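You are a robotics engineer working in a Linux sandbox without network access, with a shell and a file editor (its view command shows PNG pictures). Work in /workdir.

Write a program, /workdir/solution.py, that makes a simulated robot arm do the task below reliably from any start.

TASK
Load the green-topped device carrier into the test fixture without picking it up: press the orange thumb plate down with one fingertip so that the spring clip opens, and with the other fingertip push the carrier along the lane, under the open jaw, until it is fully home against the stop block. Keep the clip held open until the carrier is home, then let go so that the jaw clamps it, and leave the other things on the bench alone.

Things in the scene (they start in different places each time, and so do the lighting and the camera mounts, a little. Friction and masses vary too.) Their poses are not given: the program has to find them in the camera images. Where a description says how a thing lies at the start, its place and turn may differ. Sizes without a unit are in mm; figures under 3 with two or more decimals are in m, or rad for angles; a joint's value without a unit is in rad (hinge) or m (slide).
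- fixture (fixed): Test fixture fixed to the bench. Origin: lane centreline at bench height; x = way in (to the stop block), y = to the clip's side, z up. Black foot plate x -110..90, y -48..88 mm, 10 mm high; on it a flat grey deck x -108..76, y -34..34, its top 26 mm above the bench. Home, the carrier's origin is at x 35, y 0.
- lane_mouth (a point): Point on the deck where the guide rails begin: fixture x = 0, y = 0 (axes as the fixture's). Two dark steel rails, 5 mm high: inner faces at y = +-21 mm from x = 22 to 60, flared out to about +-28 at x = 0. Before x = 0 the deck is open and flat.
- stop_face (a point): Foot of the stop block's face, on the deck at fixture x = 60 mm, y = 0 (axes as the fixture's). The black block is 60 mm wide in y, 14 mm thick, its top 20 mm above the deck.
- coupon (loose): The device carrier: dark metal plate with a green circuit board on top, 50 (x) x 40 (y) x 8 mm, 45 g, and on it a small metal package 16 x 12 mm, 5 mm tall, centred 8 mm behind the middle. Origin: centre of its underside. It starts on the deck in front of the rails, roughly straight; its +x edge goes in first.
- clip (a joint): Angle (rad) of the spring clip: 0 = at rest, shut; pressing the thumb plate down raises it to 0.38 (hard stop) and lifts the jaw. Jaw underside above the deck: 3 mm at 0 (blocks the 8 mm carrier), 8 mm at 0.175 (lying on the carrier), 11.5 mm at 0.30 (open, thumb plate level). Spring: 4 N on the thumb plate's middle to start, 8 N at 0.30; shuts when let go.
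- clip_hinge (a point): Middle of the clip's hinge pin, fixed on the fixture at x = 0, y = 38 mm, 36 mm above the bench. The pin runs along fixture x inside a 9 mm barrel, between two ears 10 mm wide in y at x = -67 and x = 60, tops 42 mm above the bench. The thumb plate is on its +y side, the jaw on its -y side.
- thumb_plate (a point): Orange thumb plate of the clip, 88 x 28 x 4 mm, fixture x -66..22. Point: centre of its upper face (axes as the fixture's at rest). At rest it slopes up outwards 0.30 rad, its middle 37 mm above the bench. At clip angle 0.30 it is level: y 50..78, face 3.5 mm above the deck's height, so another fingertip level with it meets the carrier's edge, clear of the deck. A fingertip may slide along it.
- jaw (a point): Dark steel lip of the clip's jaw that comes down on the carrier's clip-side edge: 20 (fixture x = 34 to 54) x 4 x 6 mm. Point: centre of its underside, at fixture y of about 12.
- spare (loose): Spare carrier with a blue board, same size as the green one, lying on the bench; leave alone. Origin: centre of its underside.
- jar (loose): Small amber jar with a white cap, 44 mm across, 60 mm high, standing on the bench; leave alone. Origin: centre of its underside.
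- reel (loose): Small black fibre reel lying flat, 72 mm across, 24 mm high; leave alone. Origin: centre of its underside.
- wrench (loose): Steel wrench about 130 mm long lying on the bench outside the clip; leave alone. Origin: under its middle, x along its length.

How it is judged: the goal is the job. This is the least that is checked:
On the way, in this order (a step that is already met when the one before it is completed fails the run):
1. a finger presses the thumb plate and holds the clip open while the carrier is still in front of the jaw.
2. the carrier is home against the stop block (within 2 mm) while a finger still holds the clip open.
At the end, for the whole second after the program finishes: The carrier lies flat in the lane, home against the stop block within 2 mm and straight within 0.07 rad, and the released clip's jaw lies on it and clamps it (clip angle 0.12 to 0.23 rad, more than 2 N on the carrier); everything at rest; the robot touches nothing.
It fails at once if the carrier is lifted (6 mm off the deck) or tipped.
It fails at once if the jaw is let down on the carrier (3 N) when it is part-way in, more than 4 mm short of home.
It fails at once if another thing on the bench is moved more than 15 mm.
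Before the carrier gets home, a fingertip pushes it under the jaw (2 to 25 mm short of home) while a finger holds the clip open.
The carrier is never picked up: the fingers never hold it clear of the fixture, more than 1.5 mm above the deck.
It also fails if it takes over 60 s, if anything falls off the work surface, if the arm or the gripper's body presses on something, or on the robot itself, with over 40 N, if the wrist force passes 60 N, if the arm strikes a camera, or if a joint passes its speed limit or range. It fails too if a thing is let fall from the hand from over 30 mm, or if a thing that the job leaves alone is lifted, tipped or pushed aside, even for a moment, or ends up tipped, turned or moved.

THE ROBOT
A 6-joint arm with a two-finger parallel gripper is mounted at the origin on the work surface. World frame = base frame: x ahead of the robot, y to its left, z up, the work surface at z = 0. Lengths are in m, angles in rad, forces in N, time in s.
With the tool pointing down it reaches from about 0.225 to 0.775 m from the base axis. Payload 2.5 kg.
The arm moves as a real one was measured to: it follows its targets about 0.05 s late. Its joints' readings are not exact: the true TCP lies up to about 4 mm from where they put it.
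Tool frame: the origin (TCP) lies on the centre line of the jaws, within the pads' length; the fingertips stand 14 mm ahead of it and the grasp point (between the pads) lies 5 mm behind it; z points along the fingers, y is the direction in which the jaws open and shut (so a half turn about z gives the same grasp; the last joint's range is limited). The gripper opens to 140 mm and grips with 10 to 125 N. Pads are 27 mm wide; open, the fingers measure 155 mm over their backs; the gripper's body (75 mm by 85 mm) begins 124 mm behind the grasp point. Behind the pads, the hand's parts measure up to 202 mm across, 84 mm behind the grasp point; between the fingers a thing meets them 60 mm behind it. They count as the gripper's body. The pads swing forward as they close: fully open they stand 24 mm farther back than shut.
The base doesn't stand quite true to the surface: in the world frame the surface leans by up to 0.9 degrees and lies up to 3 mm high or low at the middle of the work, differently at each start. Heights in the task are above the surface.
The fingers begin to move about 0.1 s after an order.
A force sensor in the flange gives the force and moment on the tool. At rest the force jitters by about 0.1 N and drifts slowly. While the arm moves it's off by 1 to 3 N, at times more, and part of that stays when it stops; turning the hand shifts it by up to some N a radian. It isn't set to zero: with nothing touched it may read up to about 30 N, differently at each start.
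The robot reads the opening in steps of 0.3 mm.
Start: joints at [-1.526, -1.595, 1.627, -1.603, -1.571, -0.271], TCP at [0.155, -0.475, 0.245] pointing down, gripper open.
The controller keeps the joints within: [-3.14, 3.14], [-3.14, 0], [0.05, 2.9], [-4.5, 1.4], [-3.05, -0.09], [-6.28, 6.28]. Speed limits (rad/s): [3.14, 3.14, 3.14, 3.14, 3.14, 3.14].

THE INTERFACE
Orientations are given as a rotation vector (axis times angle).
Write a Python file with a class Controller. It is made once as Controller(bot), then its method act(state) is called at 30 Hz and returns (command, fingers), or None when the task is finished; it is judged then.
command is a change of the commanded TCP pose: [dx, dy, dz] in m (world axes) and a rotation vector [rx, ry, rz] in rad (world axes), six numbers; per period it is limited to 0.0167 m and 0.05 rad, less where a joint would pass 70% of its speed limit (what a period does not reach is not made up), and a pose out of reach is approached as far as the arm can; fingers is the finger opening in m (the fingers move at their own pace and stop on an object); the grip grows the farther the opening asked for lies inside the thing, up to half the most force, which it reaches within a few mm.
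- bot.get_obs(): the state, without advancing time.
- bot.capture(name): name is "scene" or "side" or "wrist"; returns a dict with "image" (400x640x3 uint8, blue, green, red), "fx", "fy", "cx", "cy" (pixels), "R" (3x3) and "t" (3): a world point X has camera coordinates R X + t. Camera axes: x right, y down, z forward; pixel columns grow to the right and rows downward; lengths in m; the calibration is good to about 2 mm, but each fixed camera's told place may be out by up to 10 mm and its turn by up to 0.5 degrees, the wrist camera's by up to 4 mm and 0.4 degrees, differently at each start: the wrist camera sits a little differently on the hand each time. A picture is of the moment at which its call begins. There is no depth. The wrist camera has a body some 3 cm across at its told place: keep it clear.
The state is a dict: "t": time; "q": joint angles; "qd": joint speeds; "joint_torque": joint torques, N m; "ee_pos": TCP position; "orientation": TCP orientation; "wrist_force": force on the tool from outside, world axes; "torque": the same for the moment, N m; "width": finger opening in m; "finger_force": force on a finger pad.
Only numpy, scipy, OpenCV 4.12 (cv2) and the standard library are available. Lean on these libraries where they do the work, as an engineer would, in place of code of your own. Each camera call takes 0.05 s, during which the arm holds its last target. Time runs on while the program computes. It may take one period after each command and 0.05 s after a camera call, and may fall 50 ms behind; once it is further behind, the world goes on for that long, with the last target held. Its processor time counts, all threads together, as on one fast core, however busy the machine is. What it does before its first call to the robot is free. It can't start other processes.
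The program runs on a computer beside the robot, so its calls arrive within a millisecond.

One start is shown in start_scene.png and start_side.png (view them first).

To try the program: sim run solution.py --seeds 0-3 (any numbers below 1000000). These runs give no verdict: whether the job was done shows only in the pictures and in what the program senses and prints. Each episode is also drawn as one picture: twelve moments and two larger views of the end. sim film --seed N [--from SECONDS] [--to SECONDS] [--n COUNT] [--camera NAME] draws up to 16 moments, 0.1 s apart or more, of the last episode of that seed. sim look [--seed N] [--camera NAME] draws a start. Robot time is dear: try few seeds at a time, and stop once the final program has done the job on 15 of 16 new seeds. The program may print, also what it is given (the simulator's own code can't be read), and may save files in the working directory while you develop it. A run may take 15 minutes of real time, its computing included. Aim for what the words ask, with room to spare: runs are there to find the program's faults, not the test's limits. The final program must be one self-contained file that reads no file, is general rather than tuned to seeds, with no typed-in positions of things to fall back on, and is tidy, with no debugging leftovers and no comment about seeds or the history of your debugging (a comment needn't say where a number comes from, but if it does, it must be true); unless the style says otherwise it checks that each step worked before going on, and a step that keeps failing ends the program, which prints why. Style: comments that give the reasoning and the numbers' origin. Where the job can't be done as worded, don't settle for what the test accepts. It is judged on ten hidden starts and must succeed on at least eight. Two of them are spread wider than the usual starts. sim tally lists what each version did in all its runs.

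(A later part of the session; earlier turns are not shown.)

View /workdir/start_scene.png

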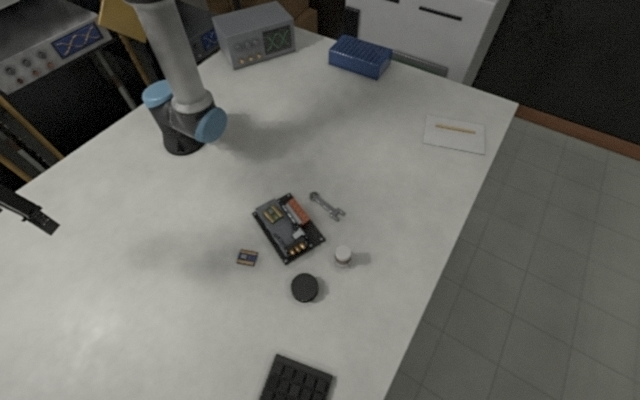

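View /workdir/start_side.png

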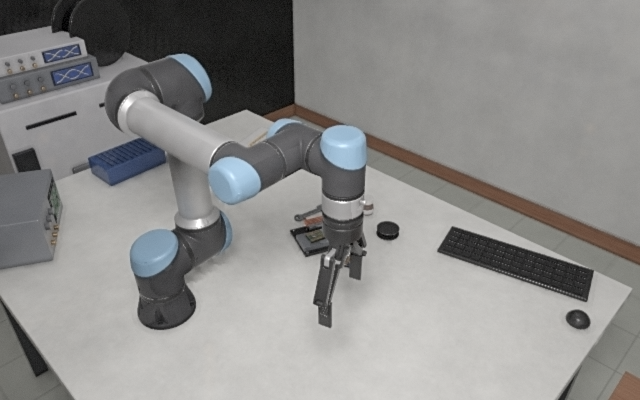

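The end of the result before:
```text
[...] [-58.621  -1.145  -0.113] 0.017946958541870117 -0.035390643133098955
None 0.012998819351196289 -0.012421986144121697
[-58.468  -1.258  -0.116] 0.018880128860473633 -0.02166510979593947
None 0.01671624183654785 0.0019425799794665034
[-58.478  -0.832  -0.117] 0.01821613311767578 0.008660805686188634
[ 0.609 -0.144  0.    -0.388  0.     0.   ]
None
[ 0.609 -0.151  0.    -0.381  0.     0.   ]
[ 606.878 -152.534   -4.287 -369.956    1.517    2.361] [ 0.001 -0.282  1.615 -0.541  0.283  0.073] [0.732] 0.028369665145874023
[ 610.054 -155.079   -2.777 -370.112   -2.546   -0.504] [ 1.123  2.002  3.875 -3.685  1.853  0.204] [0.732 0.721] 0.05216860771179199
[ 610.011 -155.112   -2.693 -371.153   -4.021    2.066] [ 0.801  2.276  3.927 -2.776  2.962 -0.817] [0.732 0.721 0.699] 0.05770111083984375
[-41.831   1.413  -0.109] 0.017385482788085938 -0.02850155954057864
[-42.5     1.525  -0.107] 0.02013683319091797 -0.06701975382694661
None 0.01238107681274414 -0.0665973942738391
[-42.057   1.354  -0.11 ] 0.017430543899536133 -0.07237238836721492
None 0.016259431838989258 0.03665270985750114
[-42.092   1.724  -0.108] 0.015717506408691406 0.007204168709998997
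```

```bash
cd /workdir; cat solution.py dbg_tail.py > dbg.py; sim run dbg.py --seeds 5
cat > show.py <<'E'
import pickle,sys,numpy as np
L=pickle.load(open(sys.argv[1],'rb'));R=L['rows'];car={c[0]:c[2] for c in L['car']}
full=sys.argv[2].split(',') if len(sys.argv)>2 else []
for i,r in enumerate(R):
    if (r[0] in full and abs(r[7])>1) or (i in car and i>0):
        print(r[0][:6],' '.join(f'{v:7.2f}' for v in r[1:]),np.round(car[i],3) if car.get(i) is not None else '')
E
python3 show.py $(ls -t data/r_*|head -1) open_clip,seat,release
```

```text
seed 5: ran (27.57 s)
  peaks (forces smoothed over 0.04 s; joint_speed as a share of its limit): {'wrist_N': 27.75, 'joint_speed': 0.43}
  printed:
    Loaded: carrier -0.1 mm from home, turned 0.006 rad, clip at 0.184 rad
    data/r_598_-10.pkl [ 598.05   -9.81   -3.97 -195.01    2.37    4.06] [ 1.19 -1.75  0.94  0.    1.    0.64] [0.87 0.89 0.78] 3
    start [-58.32  -1.2   -0.11] misses 0
seed 5 drawn, picture: /workdir/pics/film_6_5.png
1 run
open_c    6.65  -89.12    0.30   54.00    3.31  -12.10   -2.21 -110.03   20.03   95.20   65.24   59.90    0.00 [-58.322  -1.201  -0.113]
open_c    6.78  -89.12    0.30   54.00    2.88  -12.32   -2.03 -110.00   20.04   95.17   65.24   59.90    0.00 
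open_c    6.82  -89.12    0.30   54.00    2.53  -12.69   -1.32 -109.78   20.17   95.00   65.24   59.90    0.00 
open_c    6.85  -89.12    0.30   54.00    3.08  -12.29   -2.29 -109.26   20.50   94.48   65.24   59.90    0.00 
open_c    6.88  -89.12    0.30   54.00    2.57  -12.30   -1.78 -108.42   21.07   93.51   65.24   64.37    0.00 
open_c    6.92  -89.12    0.30   54.00    2.67  -12.67   -2.09 -107.25   21.87   92.22   65.24   65.26    0.00 
open_c    6.95  -89.12    0.30   54.00    3.13  -11.60   -2.26 -105.81   22.86   90.58   65.24   65.26    0.00 
open_c    6.98  -89.12    0.30   54.00    2.41  -12.86   -2.33 -104.18   24.02   88.64   65.24   65.26    0.00 
open_c    7.02  -89.12    0.30   54.00    3.58  -12.52   -2.24 -102.36   25.30   86.48   65.24   65.26    0.00 
open_c    7.05  -89.12    0.30   54.00    2.83  -12.06   -1.68 -100.42   26.68   84.17   65.24   65.26    0.00 
open_c    7.08  -89.12    0.30   54.00    2.29  -12.76   -2.46  -98.37   28.11   81.76   65.24   65.26    0.00 
open_c    7.12  -89.12    0.30   54.00    1.89  -13.18   -1.86  -96.31   29.59   79.28   65.24   65.26    0.00 
open_c    7.15  -89.12    0.30   54.00    1.67  -11.94   -1.81  -94.24   31.06   76.82   65.24   65.26    0.00 
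open_c    7.18  -89.12    0.30   54.00    1.71  -11.35   -1.87  -92.24   32.46   74.41   65.24   65.26    0.00 
open_c    7.22  -89.12    0.30   54.00    3.10  -11.93   -1.93  -90.33   33.82   72.15   65.24   65.26    0.00 
open_c    7.25  -89.12    0.30   54.00    3.52  -12.22   -1.27  -88.57   35.07   70.05   65.24   65.26    0.00 
open_c    7.28  -89.12    0.30   54.00    3.21  -11.45   -2.57  -87.00   36.18   68.17   65.24   65.26    0.00 
open_c    7.32  -89.12    0.30   54.00    3.20  -10.91   -1.46  -85.69   37.12   66.56   65.24   65.26    0.00 
open_c    7.35  -89.12    0.30   54.00    3.59  -10.79   -2.53  -84.67   37.88   65.30   65.24   65.26    0.00 
open_c    7.38  -89.12    0.30   54.00    4.32  -11.52   -2.62  -83.94   38.35   64.50   65.24   65.26    0.00 
open_c    7.42  -89.12    0.30   54.00    2.94  -11.08   -2.32  -83.60   38.62   64.03   65.24   65.26    0.00 
open_c    7.45  -89.12    0.30   54.00    2.78  -11.50   -2.20  -83.48   38.69   63.88   65.24   65.26    0.00 
open_c    7.48  -89.12    0.30   54.00    3.07  -11.01   -1.64  -83.43   38.71   63.92   65.24   65.26    0.00 
open_c    7.52  -89.12    0.30   54.00    3.03  -11.00   -2.05  -83.42   38.69   63.96   65.24   65.26    0.00 
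open_c    7.55  -89.12    0.30   54.00    2.86  -10.99   -2.11  -83.41   38.69   63.99   65.24   65.26    0.00 
open_c    7.58  -89.12    0.30   54.00    3.03  -11.20   -1.84  -83.40   38.68   64.03   65.24   65.26    0.00 
open_c    7.62  -89.12    0.30   54.00    2.83  -11.59   -2.08  -83.40   38.69   64.05   65.24   65.26    0.00 
open_c    7.65  -89.12    0.30   54.00    2.94  -11.04   -1.88  -83.40   38.68   64.06   65.24   65.26    0.00 
open_c    7.68  -89.12    0.30   54.00    2.77  -11.20   -2.12  -83.40   38.67   64.05   65.24   65.26    0.00 
open_c    7.72  -89.12    0.30   54.00    2.68  -11.11   -2.37  -83.40   38.68   64.06   65.24   65.26    0.00 
open_c    7.75  -89.12    0.30   54.00    3.16  -10.96   -2.04  -83.39   38.67   64.07   65.24   65.26    0.00 
open_c    7.78  -89.12    0.30   54.00    3.34  -11.45   -2.19  -83.39   38.67   64.06   65.24   65.26    0.00 
open_c    7.82  -89.12    0.30   54.00    2.95  -11.18   -2.17  -83.38   38.67   64.07   65.24   65.26    0.00 
open_c    8.85  -89.12    0.30   41.71    0.33   -0.58    1.29  -83.38   38.67   52.70   65.24   65.26    0.28 
open_c    8.88  -89.12    0.30   41.38   -0.03    0.13    3.15  -83.34   38.70   52.35   65.24   65.26    1.17 
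open_c    8.92  -89.12    0.30   41.04   -0.31    0.10    3.04  -83.29   38.74   52.03   65.24   65.26    1.33 
open_c    8.95  -89.12    0.30   40.71   -0.87    0.50    3.34  -83.26   38.76   51.72   65.24   65.26    1.37 
open_c    8.98  -89.12    0.30   40.38   -0.40    0.25    3.33  -83.26   38.79   51.41   65.24   65.26    1.41 
open_c    9.02  -89.12    0.30   40.04   -0.96    0.53    3.34  -83.26   38.79   51.08   65.24   65.26    1.45 
open_c    9.05  -89.12    0.30   39.71   -0.69    0.90    3.56  -83.27   38.81   50.76   65.24   65.26    1.49 
open_c    9.08  -89.12    0.30   39.38   -0.74    1.08    3.85  -83.26   38.83   50.44   65.24   65.26    1.54 
open_c    9.12  -89.12    0.30   39.04   -0.66    1.60    4.29  -83.26   38.85   50.11   65.24   65.26    1.58 
open_c    9.15  -89.12    0.30   38.71   -0.65    1.38    4.58  -83.26   38.86   49.78   65.24   65.26    1.62 
open_c    9.18  -89.12    0.30   38.38   -0.49    1.25    4.34  -83.27   38.87   49.44   65.24   65.26    1.67 
open_c    9.22  -89.12    0.30   38.04   -0.60    1.22    4.07  -83.25   38.88   49.13   65.24   65.26    1.71 
open_c    9.25  -89.12    0.30   37.71   -0.63    1.39    4.68  -83.25   38.89   48.80   65.24   65.26    1.76 
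open_c    9.28  -89.12    0.30   37.38   -0.85    1.22    4.56  -83.25   38.90   48.46   65.24   65.26    1.81 
open_c    9.32  -89.12    0.30   37.04   -1.01    1.18    4.77  -83.26   38.92   48.13   65.24   65.26    1.86 
open_c    9.35  -89.12    0.30   36.71   -0.51    1.38    5.19  -83.27   38.90   47.79   65.24   65.26    1.91 
open_c    9.38  -89.12    0.30   36.38   -1.32    1.45    4.90  -83.25   38.93   47.48   65.24   65.26    1.96 
open_c    9.42  -89.12    0.30   36.04   -0.71    1.59    4.99  -83.24   38.93   47.15   65.24   65.26    2.02 
open_c    9.45  -89.12    0.30   35.71   -1.29    1.11    4.48  -83.25   38.93   46.83   65.24   65.26    2.07 
open_c    9.48  -89.12    0.30   35.38   -1.44    0.93    5.01  -83.26   38.93   46.49   65.24   65.26    2.13 
open_c    9.52  -89.12    0.30   35.04   -1.28    0.90    4.95  -83.25   38.92   46.17   65.24   65.26    2.19 
open_c    9.55  -89.12    0.30   34.71   -1.46    1.20    4.84  -83.25   38.93   45.84   65.24   65.26    2.25 
open_c    9.58  -89.12    0.30   34.61   -1.83    1.03    5.21  -83.24   38.92   45.50   65.24   65.26    2.31 
open_c    9.62  -89.12    0.30   34.51   -1.16    0.95    5.61  -83.25   38.92   45.20   65.24   65.26    2.36 
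open_c    9.65  -89.12    0.30   34.41   -0.69    1.15    5.68  -83.26   38.91   45.00   65.24   65.26    2.37 
open_c    9.68  -89.12    0.30   34.31   -1.00    1.06    5.41  -83.24   38.92   44.90   65.24   65.26    2.39 
open_c    9.72  -89.12    0.30   34.21   -1.04    1.54    5.28  -83.24   38.90   44.80   65.24   65.26    2.41 
open_c    9.75  -89.12    0.30   34.11   -1.35    0.95    5.23  -83.24   38.90   44.70   65.24   65.26    2.43 
open_c    9.78  -89.12    0.30   34.01   -0.85    1.06    5.40  -83.24   38.91   44.60   65.24   65.26    2.45 
open_c    9.82  -89.12    0.30   33.91   -1.40    1.28    5.33  -83.23   38.90   44.52   65.24   65.26    2.47 
open_c    9.85  -89.12    0.30   33.81   -1.25    1.18    5.82  -83.22   38.90   44.42   65.24   65.26    2.49 
open_c    9.88  -89.12    0.30   33.71   -1.59    1.40    5.63  -83.23   38.90   44.33   65.24   65.26    2.51 
open_c    9.92  -89.12    0.30   33.61   -1.35    1.19    5.49  -83.24   38.89   44.22   65.24   65.26    2.53 
open_c    9.95  -89.12    0.30   33.51   -1.00    0.94    5.50  -83.24   38.89   44.12   65.24   65.26    2.56 
open_c    9.98  -89.12    0.30   33.41   -1.20    0.95    5.47  -83.23   38.88   44.04   65.24   65.26    2.58 
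open_c   10.02  -89.12    0.30   33.31   -1.15    0.91    5.53  -83.23   38.88   43.93   65.24   65.26    2.60 
open_c   10.05  -89.12    0.30   33.21   -1.17    0.99    5.57  -83.22   38.87   43.84   65.24   65.26    2.63 
open_c   10.08  -89.12    0.30   33.11   -1.24    0.55    5.43  -83.22   38.89   43.74   65.24   65.26    2.65 
open_c   10.12  -89.12    0.30   33.01   -0.94    1.01    5.53  -83.24   38.87   43.62   65.24   65.26    2.67 
open_c   10.15  -89.12    0.30   32.91   -1.10    0.95    5.37  -83.23   38.85   43.53   65.24   65.26    2.70 
open_c   10.18  -89.12    0.30   32.81   -0.86    0.97    5.61  -83.24   38.86   43.41   65.24   65.26    2.72 
open_c   10.22  -89.12    0.30   32.71   -1.07    0.56    5.75  -83.23   38.85   43.34   65.24   65.26    2.75 
open_c   10.25  -89.12    0.30   32.61   -1.31    0.54    5.57  -83.23   38.86   43.25   65.24   65.26    2.78 
open_c   10.28  -89.12    0.30   32.51   -1.12    0.24    5.53  -83.22   38.85   43.14   65.24   65.26    2.80 
open_c   10.32  -89.12    0.30   32.41   -1.23    0.25    5.55  -83.21   38.85   43.06   65.24   65.26    2.83 
open_c   10.35  -89.12    0.30   32.31   -1.50    0.73    5.93  -83.22   38.83   42.96   65.24   65.26    2.86 
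open_c   10.38  -89.12    0.30   32.21   -1.12    0.46    6.02  -83.21   38.83   42.85   65.24   65.26    2.89 
open_c   10.42  -89.12    0.30   32.11   -1.10    0.59    5.82  -83.20   38.83   42.76   65.24   65.26    2.92 
open_c   10.45  -89.12    0.30   32.01   -1.51    0.78    5.93  -83.20   38.83   42.66   65.24   65.26    2.95 
open_c   10.48  -89.12    0.30   31.91   -1.37    0.43    5.91  -83.20   38.82   42.56   65.24   65.26    2.98 
open_c   10.52  -89.12    0.30   31.81   -1.82    0.80    5.93  -83.18   38.80   42.47   65.24   65.26    3.02 
open_c   10.55  -89.12    0.30   31.71   -1.58    0.53    6.26  -83.18   38.80   42.38   65.24   65.26    3.06 
open_c   10.58  -89.12    0.30   31.61   -1.40    0.09    6.13  -83.18   38.79   42.29   65.24   65.26    3.10 
open_c   10.62  -89.12    0.30   31.51   -1.50    0.43    6.20  -83.18   38.78   42.19   65.24   65.26    3.14 
open_c   10.65  -89.12    0.30   31.41   -1.77    0.28    6.25  -83.15   38.78   42.11   65.24   65.26    3.18 
open_c   10.68  -89.12    0.30   31.31   -1.80    0.13    6.48  -83.16   38.77   42.00   65.24   65.26    3.23 
open_c   10.72  -89.12    0.30   31.21   -1.39   -0.17    6.84  -83.15   38.77   41.92   65.24   65.26    3.29 
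open_c   10.75  -89.12    0.30   31.11   -1.55   -0.32    7.21  -83.14   38.77   41.82   65.24   65.26    3.35 
open_c   10.78  -89.12    0.30   31.01   -1.30   -0.31    7.44  -83.14   38.73   41.73   65.24   65.26    3.43 
open_c   10.82  -89.12    0.30   30.91   -2.03   -0.24    7.45  -83.13   38.75   41.64   65.24   65.26    3.50 
open_c   10.85  -89.12    0.30   30.81   -1.86   -0.17    7.98  -83.13   38.74   41.54   65.24   65.26    3.58 
open_c   10.88  -89.12    0.30   30.71   -2.26   -0.93    8.16  -83.12   38.71   41.46   65.24   65.26    3.65 
open_c   10.92  -89.12    0.30   30.61   -2.21   -0.49    8.17  -83.10   38.70   41.37   65.24   65.26    3.72 
open_c   10.95  -89.12    0.30   30.51   -1.95   -0.60    8.28  -83.12   38.70   41.27   65.24   65.26    3.80 
open_c   10.98  -89.12    0.30   30.41   -2.16   -0.46    8.41  -83.09   38.69   41.19   65.24   65.26    3.87 
open_c   11.02  -89.12    0.30   30.31   -2.48   -1.02    8.12  -83.09   38.69   41.09   65.24   65.26    3.95 
open_c   11.05  -89.12    0.30   30.21   -1.92   -0.90    8.83  -83.07   38.67   41.01   65.24   65.26    4.02 
open_c   11.08  -89.12    0.30   30.11   -1.96   -0.76    8.89  -83.09   38.67   40.90   65.24   65.26    4.08 
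open_c   11.12  -89.12    0.30   30.01   -1.98   -1.10    8.94  -83.08   38.65   40.81   65.24   65.26    4.15 
open_c   11.15  -89.12    0.30   29.91   -2.33   -1.12    8.35  -83.05   38.64   40.74   65.24   65.26    4.21 
open_c   11.18  -89.12    0.30   29.81   -2.07   -1.18    8.50  -83.05   38.63   40.64   65.24   65.26    4.27 
open_c   11.22  -89.12    0.30   29.71   -2.21   -1.37    8.87  -83.06   38.62   40.55   65.24   65.26    4.32 
open_c   11.25  -89.12    0.30   29.61   -2.40   -1.47    9.20  -83.06   38.62   40.44   65.24   65.26    4.38 
open_c   11.28  -89.12    0.30   29.51   -2.62   -1.49    9.00  -83.04   38.59   40.35   65.24   65.26    4.43 
open_c   11.32  -89.12    0.30   29.41   -2.07   -1.43    9.15  -83.05   38.58   40.26   65.24   65.26    4.49 
open_c   11.35  -89.12    0.30   29.31   -2.21   -1.55    9.28  -83.04   38.59   40.17   65.24   65.26    4.54 
open_c   11.38  -89.12    0.30   29.21   -2.43   -1.47    9.23  -83.03   38.57   40.08   65.24   65.26    4.59 
open_c   11.42  -89.12    0.30   29.11   -2.36   -1.27    9.53  -83.04   38.56   39.97   65.24   65.26    4.64 
open_c   11.45  -89.12    0.30   29.01   -2.79   -1.69    9.71  -83.02   38.54   39.88   65.24   65.26    4.70 
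open_c   11.48  -89.12    0.30   28.91   -2.85   -1.97    9.72  -83.01   38.53   39.79   65.24   65.26    4.75 
open_c   11.52  -89.12    0.30   28.81   -2.80   -1.98    9.76  -83.01   38.53   39.71   65.24   65.26    4.80 
open_c   11.55  -89.12    0.30   28.71   -2.67   -2.28    9.92  -83.01   38.49   39.61   65.24   65.26    4.85 
open_c   11.58  -89.12    0.30   28.61   -2.60   -2.05    9.97  -83.00   38.50   39.52   65.24   65.26    4.90 
open_c   11.62  -89.12    0.30   28.51   -2.64   -2.03   10.64  -83.00   38.48   39.42   65.24   65.26    4.95 
open_c   11.65  -89.12    0.30   28.41   -2.60   -2.19   11.03  -82.99   38.47   39.34   65.24   65.26    5.25 
open_c   11.68  -89.12    0.30   28.31   -3.61   -2.44   12.18  -82.98   38.48   39.26   65.24   65.26    5.79 
open_c   11.72  -89.12    0.30   28.21   -4.30   -2.52   13.36  -82.97   38.49   39.19   65.24   65.26    6.26 
open_c   11.75  -89.12    0.30   28.11   -5.15   -2.82   13.77  -82.93   38.48   39.15   65.24   65.26    6.71 
open_c   11.78  -89.12    0.30   28.01   -5.50   -2.70   14.59  -82.92   38.50   39.10   65.24   65.26    7.15 
open_c   11.82  -89.12    0.30   27.91   -5.70   -2.97   15.52  -82.91   38.50   39.04   65.24   65.26    7.59 
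open_c   11.85  -89.12    0.30   28.11   -6.23   -2.73   16.74  -82.90   38.52   38.97   65.24   65.26    8.04 
open_c   11.88  -89.12    0.30   28.31   -6.29   -2.74   17.14  -82.88   38.52   38.95   65.24   65.26    8.31 
open_c   11.92  -89.12    0.30   28.51   -5.79   -3.21   15.37  -82.91   38.52   39.03   65.24   65.26    7.52 
open_c   11.95  -89.12    0.30   28.71   -5.29   -2.66   12.81  -82.95   38.50   39.17   65.24   65.26    6.42 
open_c   11.98  -89.12    0.30   28.91   -4.29   -2.53   11.41  -82.99   38.49   39.29   65.24   65.26    5.43 
open_c   12.02  -89.12    0.30   28.91   -3.24   -2.38   10.29  -83.03   38.48   39.40   65.24   65.26    4.87 
open_c   12.05  -89.12    0.30   28.91   -3.48   -1.95   10.20  -83.03   38.49   39.53   65.24   65.26    4.79 
open_c   12.08  -89.12    0.30   28.91   -3.24   -2.02    9.86  -83.01   38.51   39.62   65.24   65.26    4.80 
open_c   12.12  -89.12    0.30   28.91   -2.59   -2.13   10.04  -83.00   38.50   39.61   65.24   65.26    4.82 
push_a   12.15  -88.55    0.23   28.91   -3.08   -2.16   10.21  -83.01   38.50   39.60   65.03   65.26    4.82 [-58.65   -1.137  -0.117]
push_a   12.57  -84.55   -0.50   28.91   -2.89   -1.34    9.76  -81.29   37.73   39.79   63.87   63.77    4.77 [-58.596  -1.218  -0.12 ]
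push_a   12.98  -80.55   -2.76   28.91   -1.51    0.20    9.08  -79.57   35.99   39.75   64.34   64.37    4.58 [-54.61   -2.324  -0.082]
push_a   13.40  -76.55   -4.83   28.91   -1.06    0.85    8.39  -77.85   34.29   39.68   64.93   64.96    4.46 [-5.0619e+01 -3.3310e+00 -5.0000e-02]
push_a   13.82  -72.55   -6.73   28.91   -1.13    1.29    8.42  -76.08   32.62   39.58   65.62   65.56    4.42 [-4.6847e+01 -4.1610e+00 -1.1000e-02]
push_a   14.23  -68.55   -8.42   28.91   -1.21    1.82    8.60  -74.29   31.03   39.46   66.37   66.16    4.40 [-4.303e+01 -4.917e+00  2.500e-02]
push_a   14.65  -64.55   -9.71   28.91   -1.32    1.98    8.32  -72.45   29.64   39.34   66.96   67.05    4.39 [-39.18   -5.39    0.058]
push_a   15.07  -60.55  -10.32   28.91   -2.21    1.32    8.56  -70.56   28.64   39.32   67.11   67.05    4.42 [-35.524  -5.594   0.073]
push_a   15.48  -56.55  -10.59   28.91   -1.66    2.34    8.13  -68.64   27.80   39.30   67.13   67.05    4.45 [-31.738  -5.581   0.084]
push_a   15.90  -52.55  -10.57   28.91   -7.08    1.63   11.11  -66.76   27.29   39.13   67.07   67.05    5.81 [-28.506  -5.507   0.086]
push_a   16.32  -48.55  -10.45   28.91   -9.25    0.10   12.96  -62.97   27.28   39.10   66.95   67.05    6.80 [-24.737  -5.348   0.094]
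push_a   16.73  -44.55  -10.10   28.91  -10.03    0.42   14.15  -58.98   27.41   39.18   66.60   66.75    7.06 [-20.702  -5.064   0.092]
push_a   17.15  -40.55   -9.72   28.91  -10.07   -0.34   14.20  -54.98   27.59   39.27   66.22   66.45    7.29 [-16.682  -4.811   0.087]
push_a   17.57  -36.55   -9.38   28.91  -10.48   -0.05   13.79  -51.00   27.77   39.34   65.88   66.16    7.47 [-12.629  -4.625   0.081]
push_a   17.98  -32.55   -9.10   28.91  -10.09    0.19   14.50  -46.99   27.91   39.40   65.60   65.86    7.57 [-8.748 -4.421  0.082]
push_a   18.40  -28.55   -8.72   28.91  -11.12    0.22   15.55  -43.04   28.09   39.45   65.22   65.26    7.92 [-4.701 -3.944  0.087]
push_a   18.82  -24.55   -8.03   28.91  -10.21    0.03   14.71  -38.98   28.44   39.58   64.53   64.67    7.64 [-0.678 -3.344  0.083]
push_a   19.23  -20.51   -7.21   28.91  -10.39    0.38   15.29  -34.93   28.83   39.72   63.71   64.07    7.57 [ 3.533 -2.836  0.077]
push_a   19.85  -12.51   -5.57   28.91  -10.03    0.21   15.23  -26.95   29.68   39.97   62.07   62.28    7.68 [11.369 -1.85   0.049]
push_a   20.47   -4.51   -4.30   28.91  -10.15   -0.05   15.07  -18.92   30.34   40.19   60.80   60.79    7.61 [ 1.9471e+01 -1.3510e+00  1.9000e-02]
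push_a   21.08    3.43   -3.82   28.91  -10.49   -0.07   15.48  -10.95   30.56   40.26   60.32   60.49    7.71 [ 2.7326e+01 -1.2090e+00  9.0000e-03]
seat   21.37    4.68   -3.79   28.91   -9.92   -0.04   15.46   -9.26   30.58   40.29   60.29   60.49    7.60 [ 2.9235e+01 -1.2330e+00  7.0000e-03]
seat   21.45    4.81   -3.79   28.91   -9.65   -0.34   14.93   -9.24   30.56   40.30   60.29   60.49    7.53 
seat   21.48    4.94   -3.79   28.91  -10.85   -0.15   15.92   -9.22   30.57   40.28   60.29   60.49    7.90 
seat   21.52    5.08   -3.79   28.91  -11.60   -0.50   16.33   -9.17   30.59   40.27   60.29   60.49    8.24 
seat   21.55    5.21   -3.79   28.91  -11.13   -0.50   15.54   -9.02   30.58   40.29   60.29   60.49    8.08 
seat   21.58    5.34   -3.79   28.91   -9.80   -0.15   15.43   -8.88   30.59   40.28   60.29   60.49    7.69 
seat   21.62    5.47   -3.79   28.91   -9.75   -0.47   15.32   -8.73   30.58   40.29   60.29   60.49    7.63 
seat   21.65    5.60   -3.79   28.91  -12.02   -0.41   16.50   -8.63   30.58   40.28   60.29   60.49    8.29 
seat   21.68    5.73   -3.79   28.91  -11.75   -0.26   15.63   -8.50   30.60   40.29   60.29   60.49    7.99 
seat   21.72    5.87   -3.79   28.91   -9.65   -0.15   15.35   -8.34   30.60   40.30   60.29   60.49    7.75 
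seat   21.75    6.00   -3.79   28.91   -9.59   -0.26   15.47   -8.20   30.59   40.29   60.29   60.49    7.63 
seat   21.78    6.13   -3.79   28.91  -12.06   -0.09   16.44   -8.09   30.59   40.29   60.29   60.49    8.26 
seat   21.82    6.26   -3.79   28.91  -11.97   -0.32   15.10   -7.96   30.58   40.29   60.29   60.49    7.98 
seat   21.85    6.39   -3.79   28.91   -9.82    0.13   15.13   -7.83   30.58   40.28   60.29   60.49    7.88 
seat   21.88    6.52   -3.79   28.91   -9.75    0.15   15.15   -7.68   30.58   40.28   60.29   60.49    7.72 
seat   21.92    6.66   -3.79   28.91  -12.02   -0.05   15.98   -7.56   30.57   40.29   60.29   60.49    8.22 
seat   21.95    6.79   -3.79   28.91  -11.39   -0.43   15.29   -7.44   30.59   40.29   60.29   60.49    7.92 
seat   21.98    6.92   -3.79   28.91  -10.06   -0.21   14.66   -7.31   30.58   40.27   60.29   60.49    7.96 
seat   22.02    7.05   -3.79   28.91   -9.41   -0.15   15.18   -7.15   30.59   40.28   60.29   60.49    7.77 
seat   22.05    7.18   -3.79   28.91  -11.35   -0.13   16.27   -7.04   30.60   40.27   60.29   60.49    8.19 
seat   22.08    7.32   -3.79   28.91  -11.34   -0.07   15.02   -6.93   30.59   40.27   60.29   60.49    7.89 
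seat   22.12    7.45   -3.79   28.91  -10.91   -0.04   14.94   -6.78   30.59   40.29   60.29   60.49    7.97 
seat   22.15    7.58   -3.79   28.91   -9.85    0.35   15.77   -6.63   30.58   40.29   60.29   60.49    7.77 
seat   22.18    7.72   -3.79   28.91  -11.79    0.07   15.98   -6.52   30.57   40.26   60.29   60.49    8.19 
seat   22.22    7.85   -3.79   28.91  -11.56   -0.09   15.11   -6.38   30.58   40.29   60.29   60.49    7.90 
seat   22.25    7.98   -3.79   28.91  -10.10    0.25   14.94   -6.25   30.59   40.27   60.29   60.49    7.90 
seat   22.28    8.12   -3.79   28.91   -9.78    0.60   14.92   -6.10   30.59   40.28   60.29   60.49    7.66 
seat   22.32    8.25   -3.79   28.91  -10.24    0.33   15.18   -5.96   30.58   40.28   60.29   60.49    7.66 
seat   22.35    8.38   -3.79   28.91  -11.78    0.14   16.22   -5.85   30.58   40.28   60.29   60.49    8.23 
seat   22.38    8.52   -3.79   28.91  -11.72    0.10   15.20   -5.71   30.59   40.30   60.29   60.49    7.94 
seat   22.42    8.65   -3.79   28.91   -9.55   -0.17   15.34   -5.56   30.57   40.29   60.29   60.49    7.74 
seat   22.45    8.78   -3.79   28.91   -9.96    0.08   14.96   -5.42   30.58   40.28   60.29   60.49    7.58 
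seat   22.48    8.92   -3.79   28.91  -10.12   -0.08   15.28   -5.29   30.56   40.28   60.29   60.49    7.61 
seat   22.52    9.05   -3.79   28.91   -9.94   -0.51   14.79   -5.15   30.59   40.29   60.29   60.49    7.62 
seat   22.55    9.18   -3.79   28.91  -10.25   -0.37   15.05   -5.02   30.58   40.29   60.29   60.49    7.64 
seat   22.58    9.32   -3.79   28.91  -12.56   -0.68   16.45   -4.94   30.59   40.26   60.29   60.49    8.29 
seat   22.62    9.45   -3.79   28.91  -10.67   -0.23   15.12   -4.77   30.58   40.30   60.29   60.49    7.85 
seat   22.65    9.58   -3.79   28.91   -9.99    0.12   15.29   -4.63   30.58   40.29   60.29   60.49    7.58 
seat   22.68    9.72   -3.79   28.91  -10.51    0.01   15.20   -4.47   30.58   40.30   60.29   60.49    7.60 
seat   22.72    9.85   -3.79   28.91  -10.47   -0.18   15.05   -4.36   30.58   40.27   60.29   60.49    7.57 
seat   22.75    9.98   -3.79   28.91  -12.04   -0.11   15.59   -4.27   30.58   40.28   60.29   60.49    8.28 
seat   22.78   10.12   -3.79   28.91  -10.05    0.06   15.28   -4.11   30.59   40.28   60.29   60.49    7.55 
seat   22.82   10.25   -3.79   28.91  -10.65   -0.02   14.88   -3.94   30.58   40.30   60.29   60.49    7.59 
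seat   22.85   10.38   -3.79   28.91  -10.86   -0.05   15.06   -3.81   30.58   40.28   60.29   60.49    7.59 
seat   22.88   10.52   -3.79   28.91  -11.05   -0.13   14.75   -3.66   30.58   40.31   60.29   60.49    7.65 
seat   22.92   10.65   -3.79   28.91  -10.61   -0.12   15.65   -3.60   30.58   40.28   60.29   60.49    8.10 
seat   22.95   10.78   -3.79   28.91  -12.86   -0.13   16.66   -3.50   30.58   40.27   60.29   60.49    8.99 
seat   22.98   10.92   -3.79   28.91  -14.24   -0.40   17.63   -3.47   30.60   40.25   60.29   60.49    9.48 
seat   23.02   11.05   -3.79   28.91  -14.91   -0.46   18.21   -3.42   30.58   40.24   60.29   60.49    9.95 
seat   23.05   11.18   -3.79   28.91  -14.65   -0.14   18.40   -3.37   30.61   40.25   60.29   60.49   10.59 
seat   23.08   11.32   -3.79   28.91  -16.20   -0.55   19.12   -3.29   30.61   40.25   60.29   60.49   11.53 
seat   23.12   11.32   -3.79   28.91  -17.94   -0.55   20.55   -3.25   30.61   40.24   60.29   60.49   12.11 
seat   23.15   11.32   -3.79   28.91  -18.68   -0.84   20.90   -3.21   30.61   40.24   60.29   60.49   12.51 
seat   23.18   11.32   -3.79   28.91  -18.71   -0.75   20.88   -3.21   30.63   40.24   60.29   60.49   12.48 
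seat   23.22   11.32   -3.79   28.91  -18.78   -0.60   20.84   -3.22   30.63   40.24   60.29   60.49   12.41 
seat   23.25   11.32   -3.79   28.91  -18.21   -0.96   20.92   -3.22   30.62   40.24   60.29   60.49   12.37 
seat   23.28   11.32   -3.79   28.91  -18.35   -1.00   20.97   -3.21   30.62   40.25   60.29   60.49   12.35 
releas   23.32   11.07   -3.79   28.91  -18.52   -0.62   20.72   -3.21   30.61   40.25   60.29   60.49   12.33 [ 3.4997e+01 -1.1140e+00  3.0000e-03]
releas   23.40   10.82   -3.79   28.91  -17.79   -0.87   20.36   -3.25   30.62   40.24   60.29   60.49   12.15 
releas   23.43   10.57   -3.79   28.91  -15.36   -0.44   18.25   -3.31   30.62   40.26   60.29   60.49   11.11 
releas   23.47   10.32   -3.79   28.91  -12.99   -0.16   16.72   -3.36   30.62   40.30   60.29   60.49   10.03 
releas   23.50   10.07   -3.79   28.91  -10.85   -0.18   15.14   -3.44   30.62   40.30   60.29   60.20    9.05 
releas   23.53    9.82   -3.79   28.91   -9.03    0.07   13.31   -3.52   30.62   40.32   60.29   60.20    8.15 
releas   23.57    9.57   -3.79   28.91   -7.16    0.15   12.38   -3.60   30.59   40.33   60.29   60.20    7.14 
releas   23.60    9.32   -3.79   28.91   -5.40    0.00   10.88   -3.68   30.56   40.34   60.29   60.20    6.16 
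releas   23.63    9.07   -3.79   28.91   -3.82    0.08    9.59   -3.75   30.55   40.39   60.29   60.20    5.20 
releas   23.67    8.82   -3.79   28.91   -1.98    0.19    8.53   -3.82   30.54   40.41   60.29   60.20    4.61 
releas   23.70    8.57   -3.79   28.91   -0.65    0.18    8.57   -3.91   30.55   40.46   60.29   60.20    4.54 
releas   23.73    8.32   -3.79   28.91    0.34    0.75    8.54   -4.00   30.55   40.51   60.29   60.20    4.47 
releas   23.77    8.32   -3.79   29.17    2.31    0.87    8.40   -4.08   30.56   40.59   60.29   60.20    4.41 
releas   23.80    8.32   -3.79   29.43    3.15    0.82    8.15   -4.16   30.55   40.68   60.29   60.20    4.33 
releas   23.83    8.32   -3.79   29.68    3.42    1.54    7.77   -4.19   30.60   40.88   60.29   60.49    4.19 
releas   23.87    8.32   -3.79   29.94    2.77    1.55    7.69   -4.20   30.62   41.12   60.29   60.49    4.02 
releas   23.90    8.32   -3.79   30.20    2.80    2.18    7.74   -4.21   30.66   41.35   60.29   60.49    3.91 
releas   23.93    8.32   -3.79   30.46    2.40    2.17    7.15   -4.25   30.69   41.59   60.29   60.49    3.77 
releas   23.97    8.32   -3.79   30.72    2.48    2.19    7.10   -4.27   30.68   41.82   60.29   60.49    3.62 
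releas   24.00    8.32   -3.79   30.98    2.34    2.03    6.56   -4.29   30.70   42.07   60.29   60.49    3.51 
releas   24.03    8.32   -3.79   31.23    1.61    1.66    6.36   -4.35   30.67   42.27   60.29   60.20    3.38 
releas   24.07    8.32   -3.79   31.49    1.84    1.36    6.17   -4.39   30.65   42.49   60.29   60.20    3.23 
releas   24.10    8.32   -3.79   31.75    1.73    1.46    5.91   -4.43   30.63   42.72   60.29   60.20    3.09 
releas   24.13    8.32   -3.79   32.01    1.28    1.21    5.88   -4.45   30.64   42.95   60.29   60.20    3.00 
releas   24.17    8.32   -3.79   32.27    1.45    1.45    6.19   -4.48   30.64   43.19   60.29   60.20    2.93 
releas   24.20    8.32   -3.79   32.52    1.38    1.40    5.98   -4.50   30.63   43.42   60.29   60.20    2.87 
releas   24.23    8.32   -3.79   32.78    1.67    1.80    5.39   -4.50   30.62   43.66   60.29   60.20    2.76 
releas   24.27    8.32   -3.79   33.04    1.81    1.38    5.60   -4.53   30.63   43.90   60.29   60.20    2.71 
releas   24.30    8.32   -3.79   33.30    1.43    1.85    5.74   -4.54   30.63   44.16   60.29   60.20    2.71 
releas   24.33    8.32   -3.79   33.56    1.06    1.26    5.67   -4.56   30.61   44.40   60.29   60.20    2.67 
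releas   24.37    8.32   -3.79   33.81    1.08    0.76    5.21   -4.58   30.60   44.64   60.29   60.20    2.62 
releas   24.40    8.32   -3.79   34.07    0.77    1.92    5.02   -4.60   30.60   44.88   60.29   60.20    2.58 
releas   24.43    8.32   -3.79   34.33    1.16    2.27    5.22   -4.63   30.58   45.12   60.29   60.20    2.49 
releas   24.47    8.32   -3.79   34.59    1.17    1.75    4.58   -4.63   30.57   45.38   60.29   60.20    2.42 
releas   24.50    8.32   -3.79   34.85    0.80    1.61    4.80   -4.62   30.55   45.63   60.29   60.20    2.38 
releas   24.53    8.32   -3.79   35.10    1.01    1.08    4.66   -4.64   30.54   45.88   60.29   60.20    2.34 
releas   24.57    8.32   -3.79   35.36    1.00    1.03    3.91   -4.66   30.53   46.11   60.29   60.20    2.20 
releas   24.60    8.32   -3.79   35.62    0.55   -0.21    2.54   -4.71   30.44   46.33   60.29   60.20    1.33 
releas   24.83    8.32   -3.79   40.10    0.21   -1.50   -1.66   -5.25   30.09   47.69   60.29   60.20    0.00 
releas   24.87    8.32   -3.79   41.69    0.59   -1.90   -1.31   -5.38   30.11   48.65   60.29   60.20    0.00 
   26.17    8.32   -3.79   64.00    0.09   -1.25   -0.03 -100.00  -50.02  100.03   60.29   60.20    0.00 [ 3.5071e+01 -1.2940e+00  6.0000e-03]
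```

View /workdir/pics/film_6_5.png

```bash
cd /workdir; cat > shots.py <<'E'
import pickle,sys,numpy as np,cv2
L=pickle.load(open(sys.argv[1],'rb'));S=[s[2]['image'] for s in L['shots'] if s[0]=='wrist']
idx=np.linspace(4,len(S)-1,8).round().astype(int);idx[-2]=len(S)-3
I=[cv2.resize(S[i][70:290,190:430],None,fx=2,fy=2,interpolation=cv2.INTER_CUBIC) for i in idx]
I[-1]=cv2.resize(S[-1][10:230,130:370],None,fx=2,fy=2,interpolation=cv2.INTER_CUBIC)
cv2.imwrite('m.png',np.vstack([np.hstack(I[:4]),np.hstack(I[4:])]))
E
python3 shots.py data/r_598_-10.pkl
```

View /workdir/m.png

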